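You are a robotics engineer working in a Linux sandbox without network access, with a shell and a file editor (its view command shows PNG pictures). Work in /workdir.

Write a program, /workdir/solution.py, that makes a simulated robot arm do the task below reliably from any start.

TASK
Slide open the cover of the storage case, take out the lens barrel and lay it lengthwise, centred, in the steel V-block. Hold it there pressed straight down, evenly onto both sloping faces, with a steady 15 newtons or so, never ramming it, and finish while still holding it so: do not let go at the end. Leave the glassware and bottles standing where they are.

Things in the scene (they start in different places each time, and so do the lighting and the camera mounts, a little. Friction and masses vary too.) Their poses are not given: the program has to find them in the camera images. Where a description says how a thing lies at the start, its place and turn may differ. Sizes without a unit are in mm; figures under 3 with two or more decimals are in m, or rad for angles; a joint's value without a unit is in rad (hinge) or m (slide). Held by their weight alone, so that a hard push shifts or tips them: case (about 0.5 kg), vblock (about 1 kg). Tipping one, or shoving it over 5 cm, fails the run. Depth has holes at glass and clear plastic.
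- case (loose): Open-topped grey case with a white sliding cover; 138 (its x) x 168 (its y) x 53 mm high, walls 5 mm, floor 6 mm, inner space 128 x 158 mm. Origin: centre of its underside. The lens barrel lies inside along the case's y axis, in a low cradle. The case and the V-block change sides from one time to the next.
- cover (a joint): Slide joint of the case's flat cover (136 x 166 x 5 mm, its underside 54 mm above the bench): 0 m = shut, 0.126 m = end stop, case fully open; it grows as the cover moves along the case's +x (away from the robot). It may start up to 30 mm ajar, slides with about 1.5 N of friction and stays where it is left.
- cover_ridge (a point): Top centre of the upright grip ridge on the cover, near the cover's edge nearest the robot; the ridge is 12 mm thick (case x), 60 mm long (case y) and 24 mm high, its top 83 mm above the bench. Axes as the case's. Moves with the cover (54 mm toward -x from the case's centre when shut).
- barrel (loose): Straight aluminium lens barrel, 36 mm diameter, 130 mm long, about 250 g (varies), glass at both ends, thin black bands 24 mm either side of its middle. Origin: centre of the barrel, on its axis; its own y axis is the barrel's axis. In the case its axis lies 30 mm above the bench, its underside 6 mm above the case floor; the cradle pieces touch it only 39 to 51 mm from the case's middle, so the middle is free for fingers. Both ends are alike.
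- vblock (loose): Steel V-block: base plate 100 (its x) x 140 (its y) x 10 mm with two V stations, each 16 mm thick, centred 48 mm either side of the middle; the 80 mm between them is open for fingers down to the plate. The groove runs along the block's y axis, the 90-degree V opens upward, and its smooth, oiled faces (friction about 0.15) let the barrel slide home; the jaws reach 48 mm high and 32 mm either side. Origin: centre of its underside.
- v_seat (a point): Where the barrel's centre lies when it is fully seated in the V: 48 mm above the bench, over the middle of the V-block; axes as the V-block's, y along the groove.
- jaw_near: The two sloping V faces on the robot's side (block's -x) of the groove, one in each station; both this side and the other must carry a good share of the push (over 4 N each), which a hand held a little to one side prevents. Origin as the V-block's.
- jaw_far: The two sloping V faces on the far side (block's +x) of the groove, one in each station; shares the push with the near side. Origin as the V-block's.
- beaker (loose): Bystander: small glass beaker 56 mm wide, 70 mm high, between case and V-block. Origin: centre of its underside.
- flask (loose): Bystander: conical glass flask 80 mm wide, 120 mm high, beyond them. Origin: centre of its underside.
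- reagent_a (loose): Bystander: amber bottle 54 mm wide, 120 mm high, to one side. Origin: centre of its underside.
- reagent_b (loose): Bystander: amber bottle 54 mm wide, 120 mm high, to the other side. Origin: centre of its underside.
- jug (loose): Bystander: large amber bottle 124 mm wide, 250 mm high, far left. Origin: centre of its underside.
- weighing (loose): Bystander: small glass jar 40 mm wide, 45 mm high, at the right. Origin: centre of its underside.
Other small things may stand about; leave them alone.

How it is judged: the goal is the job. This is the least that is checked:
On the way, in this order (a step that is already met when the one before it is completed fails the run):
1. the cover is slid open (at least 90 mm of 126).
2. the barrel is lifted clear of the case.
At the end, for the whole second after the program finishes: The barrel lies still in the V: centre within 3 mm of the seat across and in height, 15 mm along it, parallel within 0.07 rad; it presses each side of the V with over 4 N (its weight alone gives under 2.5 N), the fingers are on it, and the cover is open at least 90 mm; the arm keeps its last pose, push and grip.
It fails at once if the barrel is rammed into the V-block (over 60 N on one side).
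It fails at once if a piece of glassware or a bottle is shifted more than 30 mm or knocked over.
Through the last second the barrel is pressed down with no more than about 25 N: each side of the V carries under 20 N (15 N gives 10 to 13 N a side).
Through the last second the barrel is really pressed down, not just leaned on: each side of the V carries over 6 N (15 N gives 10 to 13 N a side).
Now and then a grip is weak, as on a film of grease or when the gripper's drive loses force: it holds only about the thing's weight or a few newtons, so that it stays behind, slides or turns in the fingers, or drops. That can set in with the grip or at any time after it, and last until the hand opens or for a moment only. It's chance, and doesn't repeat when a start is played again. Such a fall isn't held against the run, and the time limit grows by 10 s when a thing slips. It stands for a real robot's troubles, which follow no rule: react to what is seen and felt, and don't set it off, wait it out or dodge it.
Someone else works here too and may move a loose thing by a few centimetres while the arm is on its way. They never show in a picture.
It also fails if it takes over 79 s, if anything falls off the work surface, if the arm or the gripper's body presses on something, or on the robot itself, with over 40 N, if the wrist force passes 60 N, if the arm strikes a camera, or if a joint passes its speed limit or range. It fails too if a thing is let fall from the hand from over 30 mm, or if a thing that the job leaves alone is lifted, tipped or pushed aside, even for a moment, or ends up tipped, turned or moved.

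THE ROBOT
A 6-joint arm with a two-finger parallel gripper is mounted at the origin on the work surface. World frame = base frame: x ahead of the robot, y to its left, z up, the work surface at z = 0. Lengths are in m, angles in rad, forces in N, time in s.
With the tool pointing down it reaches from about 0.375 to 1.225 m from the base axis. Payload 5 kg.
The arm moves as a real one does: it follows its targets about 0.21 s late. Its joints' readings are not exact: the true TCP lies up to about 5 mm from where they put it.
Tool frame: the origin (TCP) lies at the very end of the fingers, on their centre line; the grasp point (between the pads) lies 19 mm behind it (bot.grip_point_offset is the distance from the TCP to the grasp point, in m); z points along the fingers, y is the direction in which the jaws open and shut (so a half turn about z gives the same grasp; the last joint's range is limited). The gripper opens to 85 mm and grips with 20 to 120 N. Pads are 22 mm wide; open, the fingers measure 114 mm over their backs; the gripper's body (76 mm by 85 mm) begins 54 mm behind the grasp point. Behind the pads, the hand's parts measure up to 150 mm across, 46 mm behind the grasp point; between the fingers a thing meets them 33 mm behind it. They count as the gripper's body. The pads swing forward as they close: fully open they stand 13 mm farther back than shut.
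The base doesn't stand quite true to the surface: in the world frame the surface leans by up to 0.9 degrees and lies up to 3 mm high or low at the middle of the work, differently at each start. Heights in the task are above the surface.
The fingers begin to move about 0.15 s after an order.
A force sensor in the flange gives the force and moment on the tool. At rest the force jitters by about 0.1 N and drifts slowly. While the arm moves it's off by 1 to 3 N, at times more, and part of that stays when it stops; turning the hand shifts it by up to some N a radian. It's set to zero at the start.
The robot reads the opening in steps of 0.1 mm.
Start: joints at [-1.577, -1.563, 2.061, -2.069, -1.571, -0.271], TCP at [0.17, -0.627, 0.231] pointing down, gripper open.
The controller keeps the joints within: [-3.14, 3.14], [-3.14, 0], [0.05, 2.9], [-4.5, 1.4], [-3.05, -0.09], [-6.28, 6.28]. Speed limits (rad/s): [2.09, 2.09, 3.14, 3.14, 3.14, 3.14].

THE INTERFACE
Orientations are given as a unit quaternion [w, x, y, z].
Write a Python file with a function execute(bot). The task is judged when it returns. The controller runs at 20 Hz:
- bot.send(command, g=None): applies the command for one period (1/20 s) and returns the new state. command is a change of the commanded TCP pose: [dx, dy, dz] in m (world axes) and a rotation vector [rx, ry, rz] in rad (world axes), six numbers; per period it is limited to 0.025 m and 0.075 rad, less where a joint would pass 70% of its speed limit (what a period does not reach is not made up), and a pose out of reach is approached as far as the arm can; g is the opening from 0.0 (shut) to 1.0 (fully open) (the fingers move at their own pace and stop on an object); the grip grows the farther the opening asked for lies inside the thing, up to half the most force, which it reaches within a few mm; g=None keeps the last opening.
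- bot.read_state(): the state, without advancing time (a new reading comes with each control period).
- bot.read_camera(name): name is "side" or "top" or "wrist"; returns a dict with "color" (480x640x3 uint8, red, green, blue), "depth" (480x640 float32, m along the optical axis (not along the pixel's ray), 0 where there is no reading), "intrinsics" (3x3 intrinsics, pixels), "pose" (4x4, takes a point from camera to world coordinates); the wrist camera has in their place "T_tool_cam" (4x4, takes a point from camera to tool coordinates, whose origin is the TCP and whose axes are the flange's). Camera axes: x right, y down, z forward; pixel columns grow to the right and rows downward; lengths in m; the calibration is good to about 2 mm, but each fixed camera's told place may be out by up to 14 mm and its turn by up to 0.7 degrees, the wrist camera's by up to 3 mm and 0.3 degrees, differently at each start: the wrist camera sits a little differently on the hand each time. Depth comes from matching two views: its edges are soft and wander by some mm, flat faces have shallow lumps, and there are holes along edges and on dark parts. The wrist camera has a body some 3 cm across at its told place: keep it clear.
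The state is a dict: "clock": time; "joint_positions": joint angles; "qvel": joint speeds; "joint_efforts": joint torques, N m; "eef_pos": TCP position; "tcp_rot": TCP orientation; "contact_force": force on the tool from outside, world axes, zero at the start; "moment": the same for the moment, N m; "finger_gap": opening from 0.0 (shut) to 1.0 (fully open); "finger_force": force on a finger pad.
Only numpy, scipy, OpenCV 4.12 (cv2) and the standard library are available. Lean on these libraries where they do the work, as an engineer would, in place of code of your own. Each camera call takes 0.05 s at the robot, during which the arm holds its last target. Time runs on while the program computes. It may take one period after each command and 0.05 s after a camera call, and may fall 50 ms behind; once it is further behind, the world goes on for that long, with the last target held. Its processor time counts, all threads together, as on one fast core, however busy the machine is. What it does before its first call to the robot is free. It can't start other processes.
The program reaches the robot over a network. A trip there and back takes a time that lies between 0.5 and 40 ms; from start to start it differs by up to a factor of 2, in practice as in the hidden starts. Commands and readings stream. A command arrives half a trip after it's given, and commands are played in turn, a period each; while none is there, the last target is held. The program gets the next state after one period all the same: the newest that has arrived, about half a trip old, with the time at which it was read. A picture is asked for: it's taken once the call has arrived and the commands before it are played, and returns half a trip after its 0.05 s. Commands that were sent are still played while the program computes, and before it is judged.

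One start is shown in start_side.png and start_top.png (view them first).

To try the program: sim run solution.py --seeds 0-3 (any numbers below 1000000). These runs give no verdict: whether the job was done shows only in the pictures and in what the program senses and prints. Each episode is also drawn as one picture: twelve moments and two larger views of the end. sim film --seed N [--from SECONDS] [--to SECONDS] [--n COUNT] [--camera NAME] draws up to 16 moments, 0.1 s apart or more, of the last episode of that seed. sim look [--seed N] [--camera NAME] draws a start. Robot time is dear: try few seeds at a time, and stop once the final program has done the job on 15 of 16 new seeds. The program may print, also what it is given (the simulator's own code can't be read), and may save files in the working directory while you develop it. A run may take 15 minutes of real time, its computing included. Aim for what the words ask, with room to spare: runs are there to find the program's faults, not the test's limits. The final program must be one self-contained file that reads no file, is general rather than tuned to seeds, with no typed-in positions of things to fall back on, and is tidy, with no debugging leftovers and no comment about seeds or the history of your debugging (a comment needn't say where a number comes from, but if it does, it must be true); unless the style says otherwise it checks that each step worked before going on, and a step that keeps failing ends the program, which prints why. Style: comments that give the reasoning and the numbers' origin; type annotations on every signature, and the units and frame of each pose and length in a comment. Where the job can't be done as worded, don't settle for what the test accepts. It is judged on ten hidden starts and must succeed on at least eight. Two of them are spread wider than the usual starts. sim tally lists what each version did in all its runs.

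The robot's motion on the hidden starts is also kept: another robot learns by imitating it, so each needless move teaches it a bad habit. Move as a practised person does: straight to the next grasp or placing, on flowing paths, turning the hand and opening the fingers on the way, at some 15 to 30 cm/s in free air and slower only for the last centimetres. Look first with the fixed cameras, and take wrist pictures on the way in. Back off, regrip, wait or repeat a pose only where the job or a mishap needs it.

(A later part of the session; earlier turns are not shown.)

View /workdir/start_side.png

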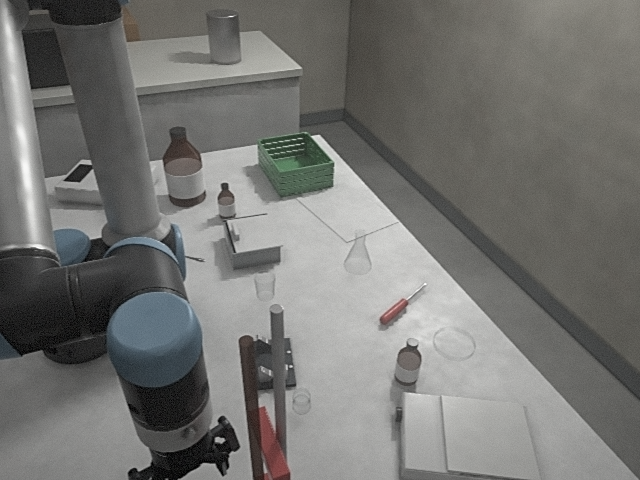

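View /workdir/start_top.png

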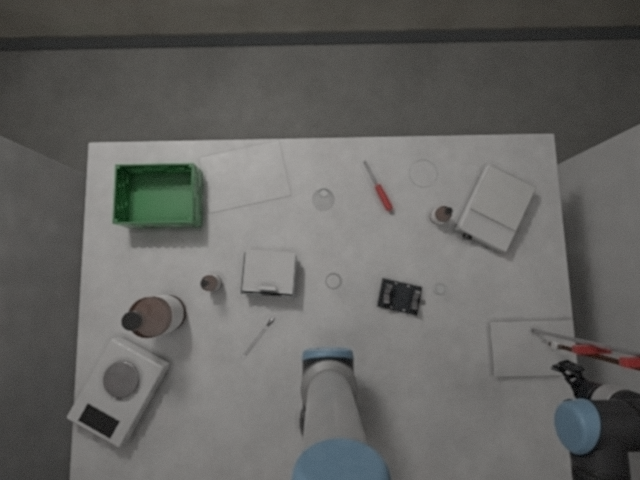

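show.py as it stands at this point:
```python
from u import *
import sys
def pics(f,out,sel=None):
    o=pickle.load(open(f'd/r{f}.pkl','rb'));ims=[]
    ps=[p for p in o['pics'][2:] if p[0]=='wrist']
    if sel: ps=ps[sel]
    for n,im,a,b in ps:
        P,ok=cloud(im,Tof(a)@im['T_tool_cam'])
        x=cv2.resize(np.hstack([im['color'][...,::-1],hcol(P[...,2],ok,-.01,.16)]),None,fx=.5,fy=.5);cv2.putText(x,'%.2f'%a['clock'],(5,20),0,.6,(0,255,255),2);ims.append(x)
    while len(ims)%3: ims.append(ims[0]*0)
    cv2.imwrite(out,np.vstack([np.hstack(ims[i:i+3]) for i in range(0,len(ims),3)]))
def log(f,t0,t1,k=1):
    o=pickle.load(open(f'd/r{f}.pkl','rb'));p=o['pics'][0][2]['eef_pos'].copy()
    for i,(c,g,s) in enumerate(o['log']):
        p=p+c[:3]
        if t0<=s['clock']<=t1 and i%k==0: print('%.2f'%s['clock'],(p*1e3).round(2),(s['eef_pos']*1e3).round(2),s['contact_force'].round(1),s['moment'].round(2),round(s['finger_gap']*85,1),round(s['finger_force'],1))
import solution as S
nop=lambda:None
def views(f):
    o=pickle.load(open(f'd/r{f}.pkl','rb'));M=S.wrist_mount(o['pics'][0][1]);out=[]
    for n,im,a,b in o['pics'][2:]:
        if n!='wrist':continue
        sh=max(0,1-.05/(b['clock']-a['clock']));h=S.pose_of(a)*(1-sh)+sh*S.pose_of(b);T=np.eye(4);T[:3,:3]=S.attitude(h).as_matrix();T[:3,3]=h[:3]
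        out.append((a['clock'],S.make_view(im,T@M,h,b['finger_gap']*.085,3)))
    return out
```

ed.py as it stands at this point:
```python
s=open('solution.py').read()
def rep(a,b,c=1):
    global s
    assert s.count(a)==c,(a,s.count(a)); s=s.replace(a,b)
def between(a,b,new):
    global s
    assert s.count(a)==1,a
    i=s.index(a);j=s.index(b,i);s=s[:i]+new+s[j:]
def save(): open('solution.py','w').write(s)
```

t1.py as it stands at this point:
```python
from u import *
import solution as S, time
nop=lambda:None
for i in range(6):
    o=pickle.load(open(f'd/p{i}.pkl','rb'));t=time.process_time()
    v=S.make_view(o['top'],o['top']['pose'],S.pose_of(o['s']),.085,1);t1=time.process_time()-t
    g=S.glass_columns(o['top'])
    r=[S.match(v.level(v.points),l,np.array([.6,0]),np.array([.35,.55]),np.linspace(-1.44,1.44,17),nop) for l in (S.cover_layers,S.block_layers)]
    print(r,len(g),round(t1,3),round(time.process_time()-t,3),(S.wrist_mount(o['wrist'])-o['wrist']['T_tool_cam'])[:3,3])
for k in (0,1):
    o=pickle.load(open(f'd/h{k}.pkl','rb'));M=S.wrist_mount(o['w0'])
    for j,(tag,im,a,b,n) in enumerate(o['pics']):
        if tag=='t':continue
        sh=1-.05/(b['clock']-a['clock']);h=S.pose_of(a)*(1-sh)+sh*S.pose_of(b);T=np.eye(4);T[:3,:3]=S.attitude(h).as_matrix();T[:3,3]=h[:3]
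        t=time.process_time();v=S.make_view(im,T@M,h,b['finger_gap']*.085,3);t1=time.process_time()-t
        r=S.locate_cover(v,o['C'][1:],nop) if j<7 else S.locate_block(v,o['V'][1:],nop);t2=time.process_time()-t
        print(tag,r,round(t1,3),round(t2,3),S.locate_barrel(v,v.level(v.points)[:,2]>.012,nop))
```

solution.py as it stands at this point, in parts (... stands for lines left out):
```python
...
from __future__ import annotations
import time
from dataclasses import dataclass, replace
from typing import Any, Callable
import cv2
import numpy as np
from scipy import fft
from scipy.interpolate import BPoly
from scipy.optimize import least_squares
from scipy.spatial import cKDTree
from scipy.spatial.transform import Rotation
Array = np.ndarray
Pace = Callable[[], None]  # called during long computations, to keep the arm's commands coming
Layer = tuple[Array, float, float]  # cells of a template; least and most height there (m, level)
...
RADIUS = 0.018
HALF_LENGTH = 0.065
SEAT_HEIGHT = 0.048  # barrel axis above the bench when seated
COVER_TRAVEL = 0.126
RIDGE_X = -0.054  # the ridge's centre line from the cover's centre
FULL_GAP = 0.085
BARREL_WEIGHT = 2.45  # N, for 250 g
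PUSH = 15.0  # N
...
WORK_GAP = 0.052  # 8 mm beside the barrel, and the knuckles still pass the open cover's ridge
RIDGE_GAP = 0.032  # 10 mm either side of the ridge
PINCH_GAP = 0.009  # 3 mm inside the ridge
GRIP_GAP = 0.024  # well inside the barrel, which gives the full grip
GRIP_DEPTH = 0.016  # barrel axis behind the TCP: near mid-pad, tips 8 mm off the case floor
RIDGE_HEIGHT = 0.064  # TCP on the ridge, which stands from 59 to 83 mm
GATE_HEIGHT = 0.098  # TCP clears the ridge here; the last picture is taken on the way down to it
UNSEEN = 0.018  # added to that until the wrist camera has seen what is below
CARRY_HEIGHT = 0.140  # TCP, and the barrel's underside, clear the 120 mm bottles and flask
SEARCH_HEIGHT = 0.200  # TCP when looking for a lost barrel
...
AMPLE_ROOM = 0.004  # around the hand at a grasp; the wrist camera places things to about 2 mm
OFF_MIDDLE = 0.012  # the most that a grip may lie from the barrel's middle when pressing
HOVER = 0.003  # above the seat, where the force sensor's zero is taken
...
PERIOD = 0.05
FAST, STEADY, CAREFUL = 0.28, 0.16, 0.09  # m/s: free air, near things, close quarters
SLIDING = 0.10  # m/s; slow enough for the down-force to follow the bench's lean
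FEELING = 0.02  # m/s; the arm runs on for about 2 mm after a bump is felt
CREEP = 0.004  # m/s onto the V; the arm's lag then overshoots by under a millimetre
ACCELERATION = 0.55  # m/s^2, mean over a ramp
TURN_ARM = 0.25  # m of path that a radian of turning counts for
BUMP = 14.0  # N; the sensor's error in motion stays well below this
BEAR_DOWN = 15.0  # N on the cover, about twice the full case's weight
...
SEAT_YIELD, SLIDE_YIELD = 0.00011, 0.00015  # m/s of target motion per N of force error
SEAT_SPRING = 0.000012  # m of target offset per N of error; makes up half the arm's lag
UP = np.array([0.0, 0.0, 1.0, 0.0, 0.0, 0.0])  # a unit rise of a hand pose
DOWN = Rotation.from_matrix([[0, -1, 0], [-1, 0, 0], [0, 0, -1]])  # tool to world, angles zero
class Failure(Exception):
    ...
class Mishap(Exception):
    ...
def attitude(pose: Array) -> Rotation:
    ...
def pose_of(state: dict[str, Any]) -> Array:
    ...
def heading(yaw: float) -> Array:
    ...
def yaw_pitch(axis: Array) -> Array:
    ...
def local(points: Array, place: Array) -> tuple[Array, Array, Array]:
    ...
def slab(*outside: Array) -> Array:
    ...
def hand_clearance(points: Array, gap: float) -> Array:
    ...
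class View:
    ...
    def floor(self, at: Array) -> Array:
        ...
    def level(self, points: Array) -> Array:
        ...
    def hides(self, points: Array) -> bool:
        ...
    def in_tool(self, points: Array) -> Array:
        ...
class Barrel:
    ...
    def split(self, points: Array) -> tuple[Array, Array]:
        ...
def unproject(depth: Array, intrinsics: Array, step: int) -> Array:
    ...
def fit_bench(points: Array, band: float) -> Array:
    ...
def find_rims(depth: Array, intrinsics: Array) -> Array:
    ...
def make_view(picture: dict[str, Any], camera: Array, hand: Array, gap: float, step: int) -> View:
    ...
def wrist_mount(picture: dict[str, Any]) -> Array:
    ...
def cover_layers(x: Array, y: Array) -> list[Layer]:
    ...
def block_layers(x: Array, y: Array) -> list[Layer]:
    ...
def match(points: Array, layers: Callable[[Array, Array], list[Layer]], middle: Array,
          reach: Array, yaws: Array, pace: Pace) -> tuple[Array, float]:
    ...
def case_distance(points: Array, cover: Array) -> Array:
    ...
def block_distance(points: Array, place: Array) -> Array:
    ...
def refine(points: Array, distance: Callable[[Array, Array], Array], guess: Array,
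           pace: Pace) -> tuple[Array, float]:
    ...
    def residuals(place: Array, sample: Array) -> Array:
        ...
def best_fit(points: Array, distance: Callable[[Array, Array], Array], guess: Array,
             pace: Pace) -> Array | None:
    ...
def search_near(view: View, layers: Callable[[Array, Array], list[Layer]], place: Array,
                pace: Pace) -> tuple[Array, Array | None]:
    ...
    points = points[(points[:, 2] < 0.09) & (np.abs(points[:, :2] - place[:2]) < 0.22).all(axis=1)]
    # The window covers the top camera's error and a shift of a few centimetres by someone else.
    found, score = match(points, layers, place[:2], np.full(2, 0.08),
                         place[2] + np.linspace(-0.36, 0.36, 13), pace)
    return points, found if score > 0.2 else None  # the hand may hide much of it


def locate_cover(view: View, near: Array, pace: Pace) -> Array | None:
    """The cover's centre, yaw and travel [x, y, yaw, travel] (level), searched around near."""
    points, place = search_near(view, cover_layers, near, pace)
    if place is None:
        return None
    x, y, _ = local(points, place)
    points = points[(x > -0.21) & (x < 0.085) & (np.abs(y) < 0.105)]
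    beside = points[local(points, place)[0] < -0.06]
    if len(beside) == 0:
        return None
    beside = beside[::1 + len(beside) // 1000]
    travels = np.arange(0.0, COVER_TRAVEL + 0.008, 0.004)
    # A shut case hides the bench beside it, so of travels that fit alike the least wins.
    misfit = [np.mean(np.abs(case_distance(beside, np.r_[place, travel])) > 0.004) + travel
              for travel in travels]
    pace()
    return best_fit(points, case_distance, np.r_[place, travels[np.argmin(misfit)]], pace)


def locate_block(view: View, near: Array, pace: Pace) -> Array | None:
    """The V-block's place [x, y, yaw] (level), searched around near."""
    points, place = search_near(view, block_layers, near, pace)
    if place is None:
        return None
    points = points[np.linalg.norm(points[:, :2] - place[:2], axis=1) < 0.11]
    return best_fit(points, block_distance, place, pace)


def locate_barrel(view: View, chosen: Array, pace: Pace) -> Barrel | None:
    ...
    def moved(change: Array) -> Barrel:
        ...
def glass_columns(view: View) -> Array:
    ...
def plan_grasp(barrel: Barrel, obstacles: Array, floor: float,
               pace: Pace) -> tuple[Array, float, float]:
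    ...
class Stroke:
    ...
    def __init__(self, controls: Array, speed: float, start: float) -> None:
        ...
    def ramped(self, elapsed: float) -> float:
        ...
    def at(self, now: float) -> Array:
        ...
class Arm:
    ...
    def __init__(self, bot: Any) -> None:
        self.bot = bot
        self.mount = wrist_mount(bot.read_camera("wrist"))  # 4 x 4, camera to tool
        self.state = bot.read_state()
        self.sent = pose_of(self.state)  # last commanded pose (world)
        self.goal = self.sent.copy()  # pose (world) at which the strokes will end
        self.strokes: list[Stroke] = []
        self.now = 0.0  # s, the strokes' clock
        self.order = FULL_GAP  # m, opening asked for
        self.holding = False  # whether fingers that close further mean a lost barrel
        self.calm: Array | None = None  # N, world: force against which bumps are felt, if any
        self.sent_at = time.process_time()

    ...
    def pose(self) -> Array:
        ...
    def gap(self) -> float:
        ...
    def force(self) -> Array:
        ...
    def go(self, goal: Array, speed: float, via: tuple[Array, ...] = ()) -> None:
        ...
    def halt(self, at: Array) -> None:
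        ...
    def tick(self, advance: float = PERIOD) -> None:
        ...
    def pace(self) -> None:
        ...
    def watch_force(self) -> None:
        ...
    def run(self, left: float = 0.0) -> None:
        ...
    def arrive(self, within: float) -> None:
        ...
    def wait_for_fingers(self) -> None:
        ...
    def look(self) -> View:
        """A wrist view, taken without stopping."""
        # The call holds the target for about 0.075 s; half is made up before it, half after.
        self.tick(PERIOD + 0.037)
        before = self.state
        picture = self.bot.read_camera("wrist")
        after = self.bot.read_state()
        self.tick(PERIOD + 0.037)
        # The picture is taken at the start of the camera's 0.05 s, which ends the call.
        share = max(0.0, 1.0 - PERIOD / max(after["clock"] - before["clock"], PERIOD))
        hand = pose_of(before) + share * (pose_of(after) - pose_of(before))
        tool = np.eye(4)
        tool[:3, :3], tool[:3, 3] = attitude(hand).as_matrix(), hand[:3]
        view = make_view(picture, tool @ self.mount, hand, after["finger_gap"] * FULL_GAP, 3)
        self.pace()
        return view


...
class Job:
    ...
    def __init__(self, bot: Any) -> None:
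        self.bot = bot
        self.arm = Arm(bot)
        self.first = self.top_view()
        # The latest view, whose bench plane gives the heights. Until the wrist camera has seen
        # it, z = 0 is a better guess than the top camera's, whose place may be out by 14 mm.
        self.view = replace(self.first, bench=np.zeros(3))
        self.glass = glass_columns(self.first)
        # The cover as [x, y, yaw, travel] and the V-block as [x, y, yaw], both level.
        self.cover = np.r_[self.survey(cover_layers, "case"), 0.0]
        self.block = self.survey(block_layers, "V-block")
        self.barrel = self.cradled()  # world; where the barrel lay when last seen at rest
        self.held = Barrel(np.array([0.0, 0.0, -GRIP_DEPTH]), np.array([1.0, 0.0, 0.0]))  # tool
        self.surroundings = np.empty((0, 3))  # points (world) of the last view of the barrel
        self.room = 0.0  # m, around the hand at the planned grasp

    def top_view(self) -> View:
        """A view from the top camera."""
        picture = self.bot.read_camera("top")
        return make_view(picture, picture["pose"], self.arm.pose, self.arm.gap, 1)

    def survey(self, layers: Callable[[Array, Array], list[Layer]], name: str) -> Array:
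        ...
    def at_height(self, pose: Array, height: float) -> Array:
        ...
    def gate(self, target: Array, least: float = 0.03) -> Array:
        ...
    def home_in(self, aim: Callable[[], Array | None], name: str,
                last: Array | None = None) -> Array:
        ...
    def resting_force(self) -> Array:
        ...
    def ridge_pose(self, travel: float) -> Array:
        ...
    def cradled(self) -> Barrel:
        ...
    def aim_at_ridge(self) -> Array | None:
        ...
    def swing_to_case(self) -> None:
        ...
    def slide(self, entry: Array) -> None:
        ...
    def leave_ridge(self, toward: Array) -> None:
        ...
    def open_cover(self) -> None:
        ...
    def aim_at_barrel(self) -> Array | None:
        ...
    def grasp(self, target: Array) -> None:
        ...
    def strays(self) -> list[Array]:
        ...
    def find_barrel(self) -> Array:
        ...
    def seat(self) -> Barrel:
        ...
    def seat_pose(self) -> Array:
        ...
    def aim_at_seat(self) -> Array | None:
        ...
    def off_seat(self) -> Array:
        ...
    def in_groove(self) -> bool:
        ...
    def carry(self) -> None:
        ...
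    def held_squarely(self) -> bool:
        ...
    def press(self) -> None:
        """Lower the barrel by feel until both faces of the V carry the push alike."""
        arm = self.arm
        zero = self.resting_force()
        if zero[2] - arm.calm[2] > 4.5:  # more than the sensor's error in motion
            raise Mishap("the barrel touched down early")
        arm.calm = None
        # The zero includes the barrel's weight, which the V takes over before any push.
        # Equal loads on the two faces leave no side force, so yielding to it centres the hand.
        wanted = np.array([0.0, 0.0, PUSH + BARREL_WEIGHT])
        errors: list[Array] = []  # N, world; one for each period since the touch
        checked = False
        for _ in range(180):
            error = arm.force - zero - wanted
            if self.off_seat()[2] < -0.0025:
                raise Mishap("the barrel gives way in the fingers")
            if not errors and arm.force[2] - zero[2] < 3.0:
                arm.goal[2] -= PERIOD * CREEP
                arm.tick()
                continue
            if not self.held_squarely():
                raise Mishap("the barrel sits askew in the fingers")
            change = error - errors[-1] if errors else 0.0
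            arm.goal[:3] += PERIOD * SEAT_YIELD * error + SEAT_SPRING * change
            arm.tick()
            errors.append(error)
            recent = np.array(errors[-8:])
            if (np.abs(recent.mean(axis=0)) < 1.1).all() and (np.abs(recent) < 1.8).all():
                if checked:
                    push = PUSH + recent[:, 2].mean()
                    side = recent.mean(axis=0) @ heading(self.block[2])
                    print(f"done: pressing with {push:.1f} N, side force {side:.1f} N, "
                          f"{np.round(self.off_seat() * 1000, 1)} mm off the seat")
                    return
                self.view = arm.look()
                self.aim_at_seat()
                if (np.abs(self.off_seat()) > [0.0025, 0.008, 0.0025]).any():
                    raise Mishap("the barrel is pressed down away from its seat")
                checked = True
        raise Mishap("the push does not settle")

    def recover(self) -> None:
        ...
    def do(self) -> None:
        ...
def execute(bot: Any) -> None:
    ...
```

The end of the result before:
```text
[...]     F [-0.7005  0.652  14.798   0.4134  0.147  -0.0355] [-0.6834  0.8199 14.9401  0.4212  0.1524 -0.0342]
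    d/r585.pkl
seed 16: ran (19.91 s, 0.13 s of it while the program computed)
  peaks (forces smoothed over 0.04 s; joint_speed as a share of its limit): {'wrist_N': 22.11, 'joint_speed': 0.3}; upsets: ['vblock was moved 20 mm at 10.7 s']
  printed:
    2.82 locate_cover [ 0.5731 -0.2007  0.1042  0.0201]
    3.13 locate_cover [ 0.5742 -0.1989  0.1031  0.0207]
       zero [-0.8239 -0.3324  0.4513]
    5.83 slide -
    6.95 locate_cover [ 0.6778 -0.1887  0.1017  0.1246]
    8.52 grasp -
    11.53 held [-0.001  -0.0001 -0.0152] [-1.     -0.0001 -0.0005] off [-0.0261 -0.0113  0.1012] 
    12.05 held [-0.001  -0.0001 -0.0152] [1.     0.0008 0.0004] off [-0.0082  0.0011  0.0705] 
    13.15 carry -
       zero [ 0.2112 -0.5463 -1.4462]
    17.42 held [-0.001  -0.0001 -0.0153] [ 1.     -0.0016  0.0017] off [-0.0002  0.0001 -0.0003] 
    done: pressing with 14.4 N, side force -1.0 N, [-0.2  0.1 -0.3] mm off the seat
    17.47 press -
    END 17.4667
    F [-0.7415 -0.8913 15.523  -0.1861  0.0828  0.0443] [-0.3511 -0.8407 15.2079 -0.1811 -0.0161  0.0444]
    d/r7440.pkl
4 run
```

```bash
cd /workdir; cat > t2.py <<'E'
from show import *
for f,c in ((594,[.55,-.24,.27]),(585,[.6,.26,-.44]),(1258,[.69,-.16,.16]),(7788,[.51,.317,.42]),(5232,[.58,.16,-.35]),(8397,[.556,.19,.05])):
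    V=views(f);c=np.array(c);c0=c-.1*np.r_[S.heading(c[2])[:2],0]
    print(f,[None if r is None else round(r[3]*1e3,1) for r in [S.locate_cover(v,c0 if i<2 else c,nop) for i,(t,v) in enumerate(V[:4])]])
E
python3 t2.py; python3 - <<'E'
from ed import *
between("    beside = points[local(points, place)[0]","def locate_block",'''    travel = scan_travel(points, place, np.arange(0.0, COVER_TRAVEL + 0.008, 0.004), 0.004)
    pace()
    cover = best_fit(points, case_distance, np.r_[place, travel], pace)
    if cover is not None:
        # The fit can take one face of the 5 mm near wall for the other, so look either side.
        cover[3] = scan_travel(points, cover[:3], cover[3] + np.linspace(-0.007, 0.007, 29), 0.001)
    return cover


''')
rep("def locate_cover(",'''def scan_travel(points: Array, place: Array, travels: Array, tolerance: float) -> float:
    """Of travels (m), the one that puts most points (level) within tolerance (m) of the case.

    place is the cover's [x, y, yaw] (level).
    """
    beside = points[np.argsort(local(points, place)[0])[:len(points) // 2]]  # the near half
    beside = beside[::1 + len(beside) // 1500]
    # A shut case hides the bench beside it, so of travels that fit alike the least wins.
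    misfit = [np.mean(np.abs(case_distance(beside, np.r_[place, travel])) > tolerance)
              + 0.3 * travel for travel in travels]
    return float(travels[np.argmin(misfit)])


def locate_cover(''')
rep("< 1.1).all() and (np.abs(recent) < 1.8)","< 0.8).all() and (np.abs(recent) < 1.6)")
save()
E
echo; python3 t2.py;  OMP_NUM_THREADS=1 python3 t1.py | grep -v array
```

```text
594 [np.float64(21.1), np.float64(21.6), np.float64(119.4), np.float64(124.1)]
585 [np.float64(28.0), np.float64(27.9), np.float64(125.2), np.float64(125.3)]
1258 [np.float64(24.0), np.float64(24.0), np.float64(125.2), np.float64(125.2)]
7788 [np.float64(29.5), np.float64(29.4), np.float64(125.4), np.float64(125.3)]
5232 [np.float64(0.9), np.float64(0.1), np.float64(124.8), np.float64(125.0)]
8397 [np.float64(8.2), np.float64(7.7), np.float64(125.6), np.float64(125.7)]

594 [np.float64(20.6), np.float64(21.6), np.float64(124.4), np.float64(124.2)]
585 [np.float64(28.0), np.float64(27.9), np.float64(125.2), np.float64(125.3)]
1258 [np.float64(24.0), np.float64(24.0), np.float64(125.2), np.float64(125.2)]
7788 [np.float64(29.5), np.float64(29.4), np.float64(125.4), np.float64(125.3)]
5232 [np.float64(-1.1), np.float64(-0.4), np.float64(124.8), np.float64(125.0)]
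8397 [np.float64(7.7), np.float64(7.7), np.float64(125.6), np.float64(125.6)]
Traceback (most recent call last):
  File "/workdir/t1.py", line 7, in <module>
    g=S.glass_columns(o['top'])
  File "/workdir/solution.py", line 477, in glass_columns
    holes = (view.depth == 0).astype(np.uint8)
             ^^^^^^^^^^
AttributeError: 'dict' object has no attribute 'depth'
```

```bash
cd /workdir; python3 - <<'E'
from ed import *
rep('''        cover[3] = scan_travel(points, cover[:3], cover[3] + np.linspace(-0.007, 0.007, 29), 0.001)
''','''        travels = np.maximum(cover[3] + np.linspace(-0.007, 0.007, 29), 0.0)
        cover[3] = scan_travel(points, cover[:3], travels, 0.001)
''')
rep('''        The call holds''' if False else '''        self.bot = bot
        self.arm = Arm(bot)''','''        self.arm = Arm(bot)''')
rep('''self.bot.read_camera("top")''','''self.arm.bot.read_camera("top")''')
save()
E
sim run solution.py --seeds 100-107 | grep -v printed
```

```text
seed 100: ran (20.8 s, 0.53 s of it while the program computed)
  peaks (forces smoothed over 0.04 s; joint_speed as a share of its limit): {'wrist_N': 14.06, 'joint_speed': 0.3}
    done: pressing with 14.3 N, side force -0.4 N, [-0.1 -0.5 -0.3] mm off the seat
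seed 101: ran (20.34 s, 0.42 s of it while the program computed)
  peaks (forces smoothed over 0.04 s; joint_speed as a share of its limit): {'wrist_N': 15.92, 'joint_speed': 0.27}
    done: pressing with 14.5 N, side force -0.7 N, [-0.3 -0.1 -0.3] mm off the seat
seed 102: ran (25.54 s, 0.55 s of it while the program computed)
  peaks (forces smoothed over 0.04 s; joint_speed as a share of its limit): {'wrist_N': 16.7, 'joint_speed': 0.29}; upsets: ['vblock was moved 26 mm at 12.2 s']
    moving the barrel: the barrel gives way in the fingers
    done: pressing with 14.4 N, side force -0.5 N, [-0.   0.3 -0.3] mm off the seat
seed 103: ran (19.36 s, 0.31 s of it while the program computed)
  peaks (forces smoothed over 0.04 s; joint_speed as a share of its limit): {'wrist_N': 16.05, 'joint_speed': 0.3}; upsets: ['vblock was moved 18 mm at 10.6 s']
    done: pressing with 14.4 N, side force -0.7 N, [ 0.1  0.3 -0.4] mm off the seat
seed 104: ran (18.79 s, 0.09 s of it while the program computed)
  peaks (forces smoothed over 0.04 s; joint_speed as a share of its limit): {'wrist_N': 16.81, 'joint_speed': 0.32}
    done: pressing with 14.3 N, side force -0.8 N, [ 0.1 -0.6 -0.5] mm off the seat
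seed 105: ran (19.56 s)
  peaks (forces smoothed over 0.04 s; joint_speed as a share of its limit): {'wrist_N': 14.62, 'joint_speed': 0.3}; upsets: ['vblock was moved 29 mm at 11.5 s']
    done: pressing with 14.3 N, side force -0.7 N, [-0.1  0.1 -0.4] mm off the seat
seed 106: ran (19.72 s, 0.27 s of it while the program computed)
  peaks (forces smoothed over 0.04 s; joint_speed as a share of its limit): {'wrist_N': 13.81, 'joint_speed': 0.25}
    done: pressing with 14.6 N, side force -0.8 N, [-0.2  0.4 -0.2] mm off the seat
seed 107: ran (20.39 s, 0.28 s of it while the program computed)
  peaks (forces smoothed over 0.04 s; joint_speed as a share of its limit): {'wrist_N': 19.13, 'joint_speed': 0.34}
    done: pressing with 14.6 N, side force 0.0 N, [-0.3 -0.7 -0.4] mm off the seat
seed 100 drawn, picture: /workdir/pics/film_39_100.png
seed 101 drawn, picture: /workdir/pics/film_39_101.png
seed 102 drawn, picture: /workdir/pics/film_39_102.png
seed 103 drawn, picture: /workdir/pics/film_39_103.png
seed 104 drawn, picture: /workdir/pics/film_39_104.png
seed 105 drawn, picture: /workdir/pics/film_39_105.png
seed 106 drawn, picture: /workdir/pics/film_39_106.png
seed 107 drawn, picture: /workdir/pics/film_39_107.png
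8 run
```

```bash
cd /workdir; sim run solution.py --seeds 108-115 | grep -v printed; sim tally | tail -3
```

View /workdir/pics/film_39_102.png

```text
seed 108: ran (18.87 s, 0.17 s of it while the program computed)
  peaks (forces smoothed over 0.04 s; joint_speed as a share of its limit): {'wrist_N': 16.96, 'joint_speed': 0.35}; upsets: ['vblock was moved 27 mm at 2.3 s']
    done: pressing with 14.4 N, side force -0.4 N, [-0.4 -0.7 -0.2] mm off the seat
seed 109: ran (19.09 s, 0.33 s of it while the program computed)
  peaks (forces smoothed over 0.04 s; joint_speed as a share of its limit): {'wrist_N': 16.53, 'joint_speed': 0.31}
    done: pressing with 14.6 N, side force -0.7 N, [-0.5  0.1 -0.2] mm off the seat
seed 110: ran (28.26 s, 0.3 s of it while the program computed)
  peaks (forces smoothed over 0.04 s; joint_speed as a share of its limit): {'wrist_N': 19.06, 'joint_speed': 0.28}
    moving the barrel: the barrel slipped out of the fingers
    moving the barrel: the barrel gives way in the fingers
    done: pressing with 14.5 N, side force -0.8 N, [-0.1 -0.5 -0.4] mm off the seat
seed 111: ran (19.06 s, 0.18 s of it while the program computed)
  peaks (forces smoothed over 0.04 s; joint_speed as a share of its limit): {'wrist_N': 17.33, 'joint_speed': 0.3}
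    done: pressing with 14.3 N, side force -0.4 N, [-0.  -1.  -0.3] mm off the seat
seed 112: ran (20.47 s, 0.33 s of it while the program computed)
  peaks (forces smoothed over 0.04 s; joint_speed as a share of its limit): {'wrist_N': 16.7, 'joint_speed': 0.32}
    done: pressing with 14.3 N, side force -0.8 N, [-0.3 -0.2 -0.1] mm off the seat
seed 113: ran (22.73 s, 0.28 s of it while the program computed)
  peaks (forces smoothed over 0.04 s; joint_speed as a share of its limit): {'wrist_N': 19.52, 'joint_speed': 0.32}
    moving the barrel: the barrel slipped out of the fingers
    done: pressing with 14.3 N, side force -0.9 N, [-0.3 -0.1 -0.2] mm off the seat
seed 114: ran (18.12 s, 0.08 s of it while the program computed)
  peaks (forces smoothed over 0.04 s; joint_speed as a share of its limit): {'wrist_N': 17.18, 'joint_speed': 0.26}
    done: pressing with 14.5 N, side force -0.7 N, [ 0.1 -0.6 -0.4] mm off the seat
seed 115: ran (18.69 s, 0.1 s of it while the program computed)
  peaks (forces smoothed over 0.04 s; joint_speed as a share of its limit): {'wrist_N': 15.29, 'joint_speed': 0.3}
    done: pressing with 14.5 N, side force -0.7 N, [-0.7 -0.4 -0.4] mm off the seat
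seed 108 drawn, picture: /workdir/pics/film_47_108.png
seed 109 drawn, picture: /workdir/pics/film_47_109.png
seed 110 drawn, picture: /workdir/pics/film_47_110.png
seed 111 drawn, picture: /workdir/pics/film_47_111.png
seed 112 drawn, picture: /workdir/pics/film_47_112.png
seed 113 drawn, picture: /workdir/pics/film_47_113.png
seed 114 drawn, picture: /workdir/pics/film_47_114.png
seed 115 drawn, picture: /workdir/pics/film_47_115.png
8 run
version 8, dev.py: 1 runs, on seeds 8; peak wrist force 19 N, highest fall 49 mm, largest shift of a thing to be left alone 0 mm
version 9, dev.py: 4 runs, on seeds 13-16; peak wrist force 22 N, highest fall 0 mm, largest shift of a thing to be left alone 0 mm
version 10, solution.py as it stands: 16 runs, on seeds 100-115; peak wrist force 20 N, highest fall 0 mm, largest shift of a thing to be left alone 0 mm
```

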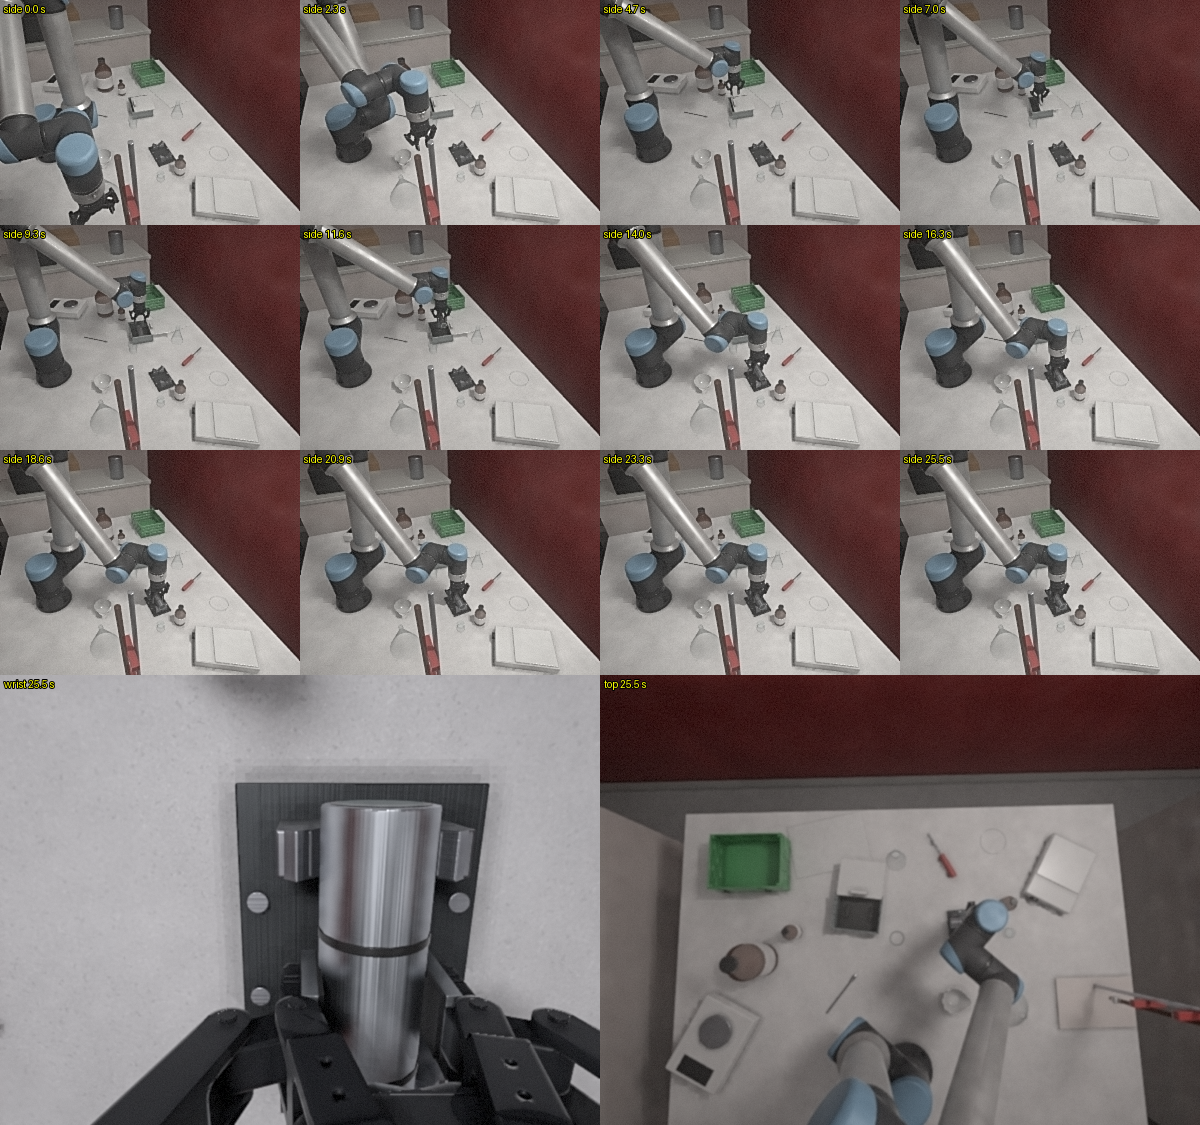

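```bash
cd /workdir; python3 - <<'E'
import cv2,glob,numpy as np
f=sorted(glob.glob('pics/film_39_*')+glob.glob('pics/film_47_*'))
im=[cv2.resize(cv2.imread(x)[675:],(600,225),interpolation=cv2.INTER_AREA) for x in f]+[np.zeros((225,600,3),np.uint8)]*2
cv2.imwrite('a.png',np.vstack([np.hstack(im[i:i+3]) for i in range(0,18,3)]))
E
rm -rf d dev.py tv.py tail.py drop.py t1.py t2.py per0.py probe.py ed.py show.py u.py b.png c.png __pycache__; grep -n -i -e seed -e debug -e 'open(' solution.py; ls
```

View /workdir/a.png

```text
a.png
pics
solution.py
start_side.png
start_top.png
```

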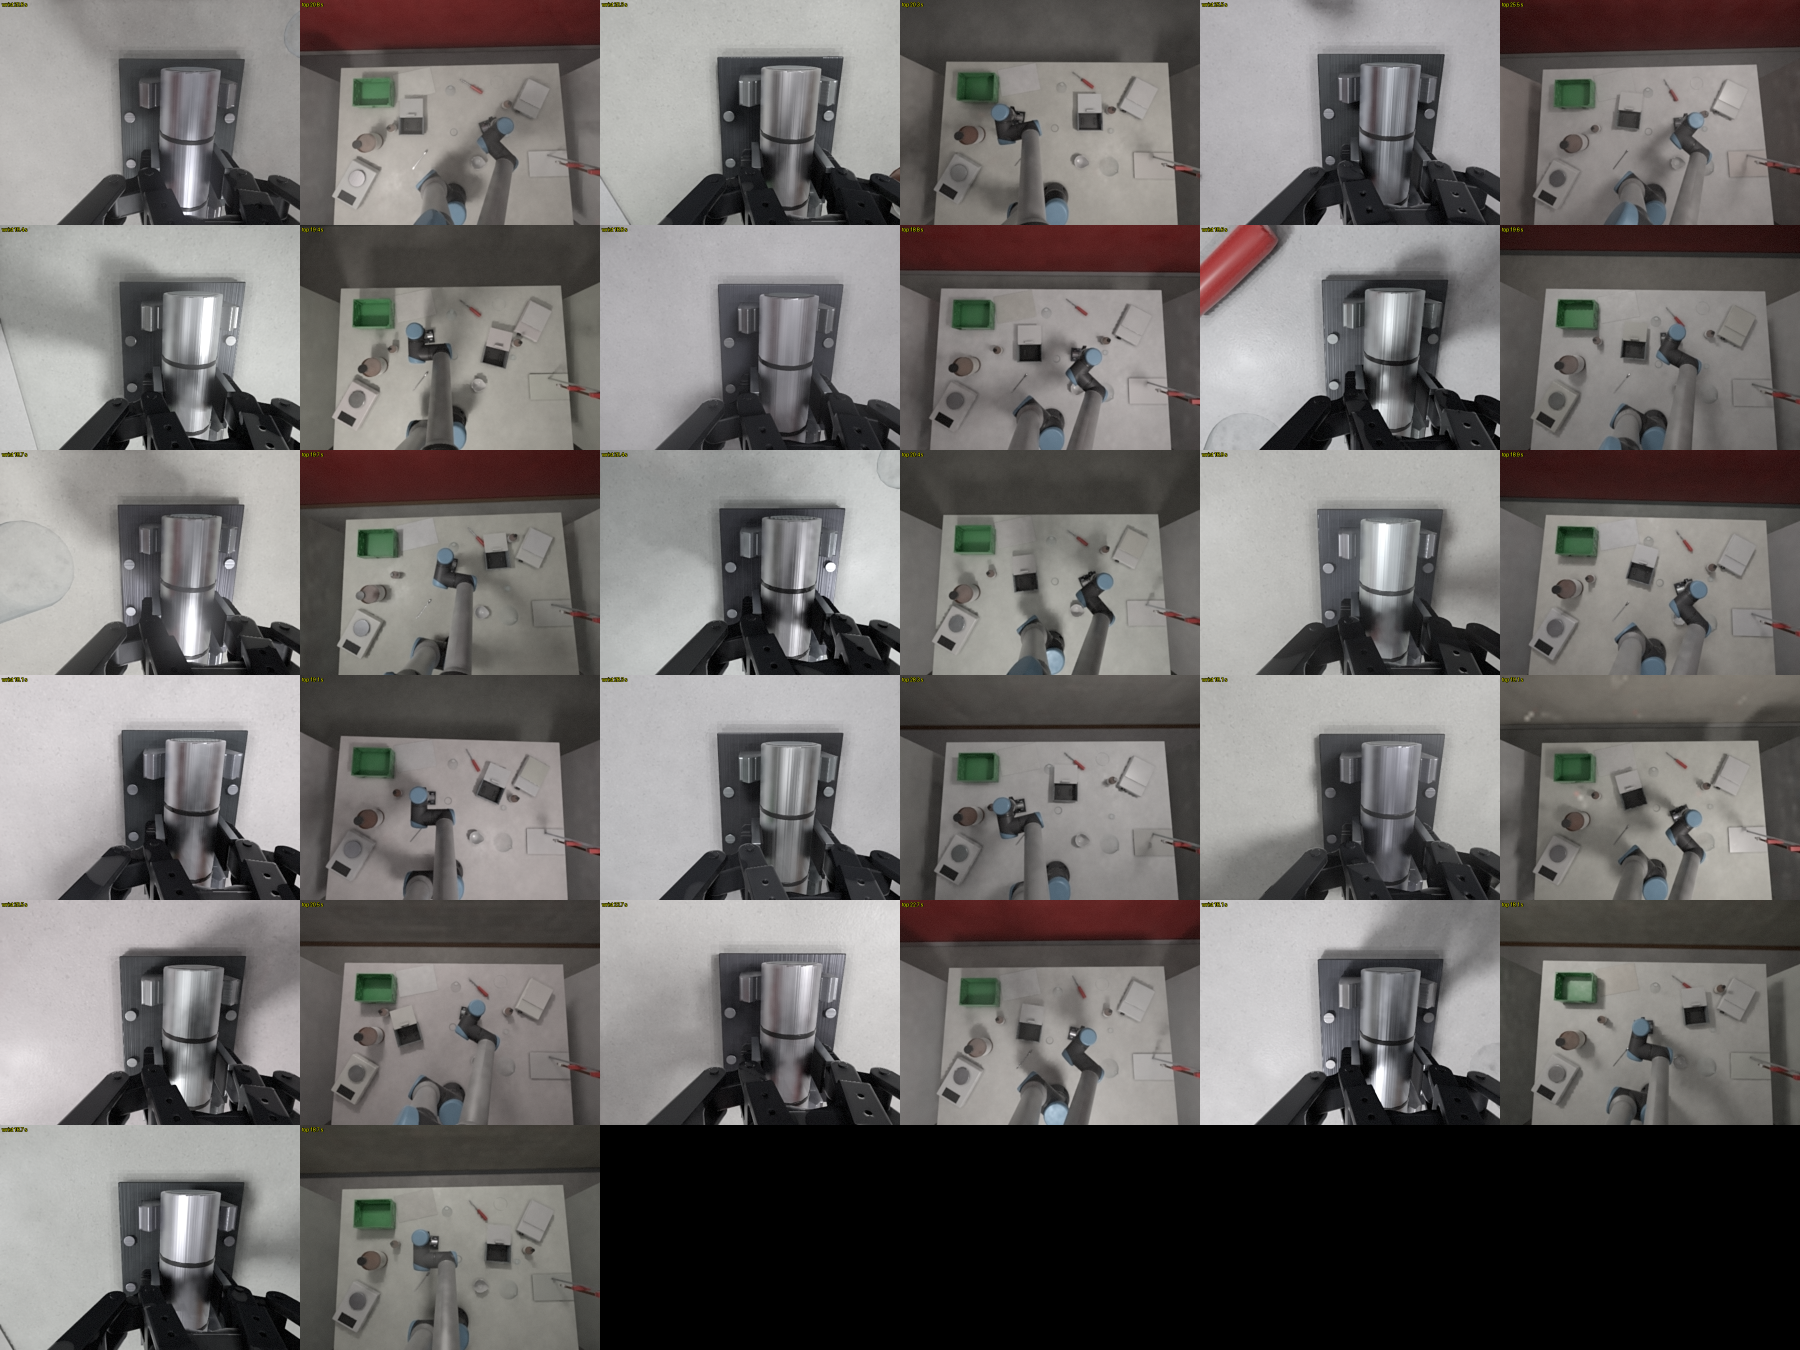

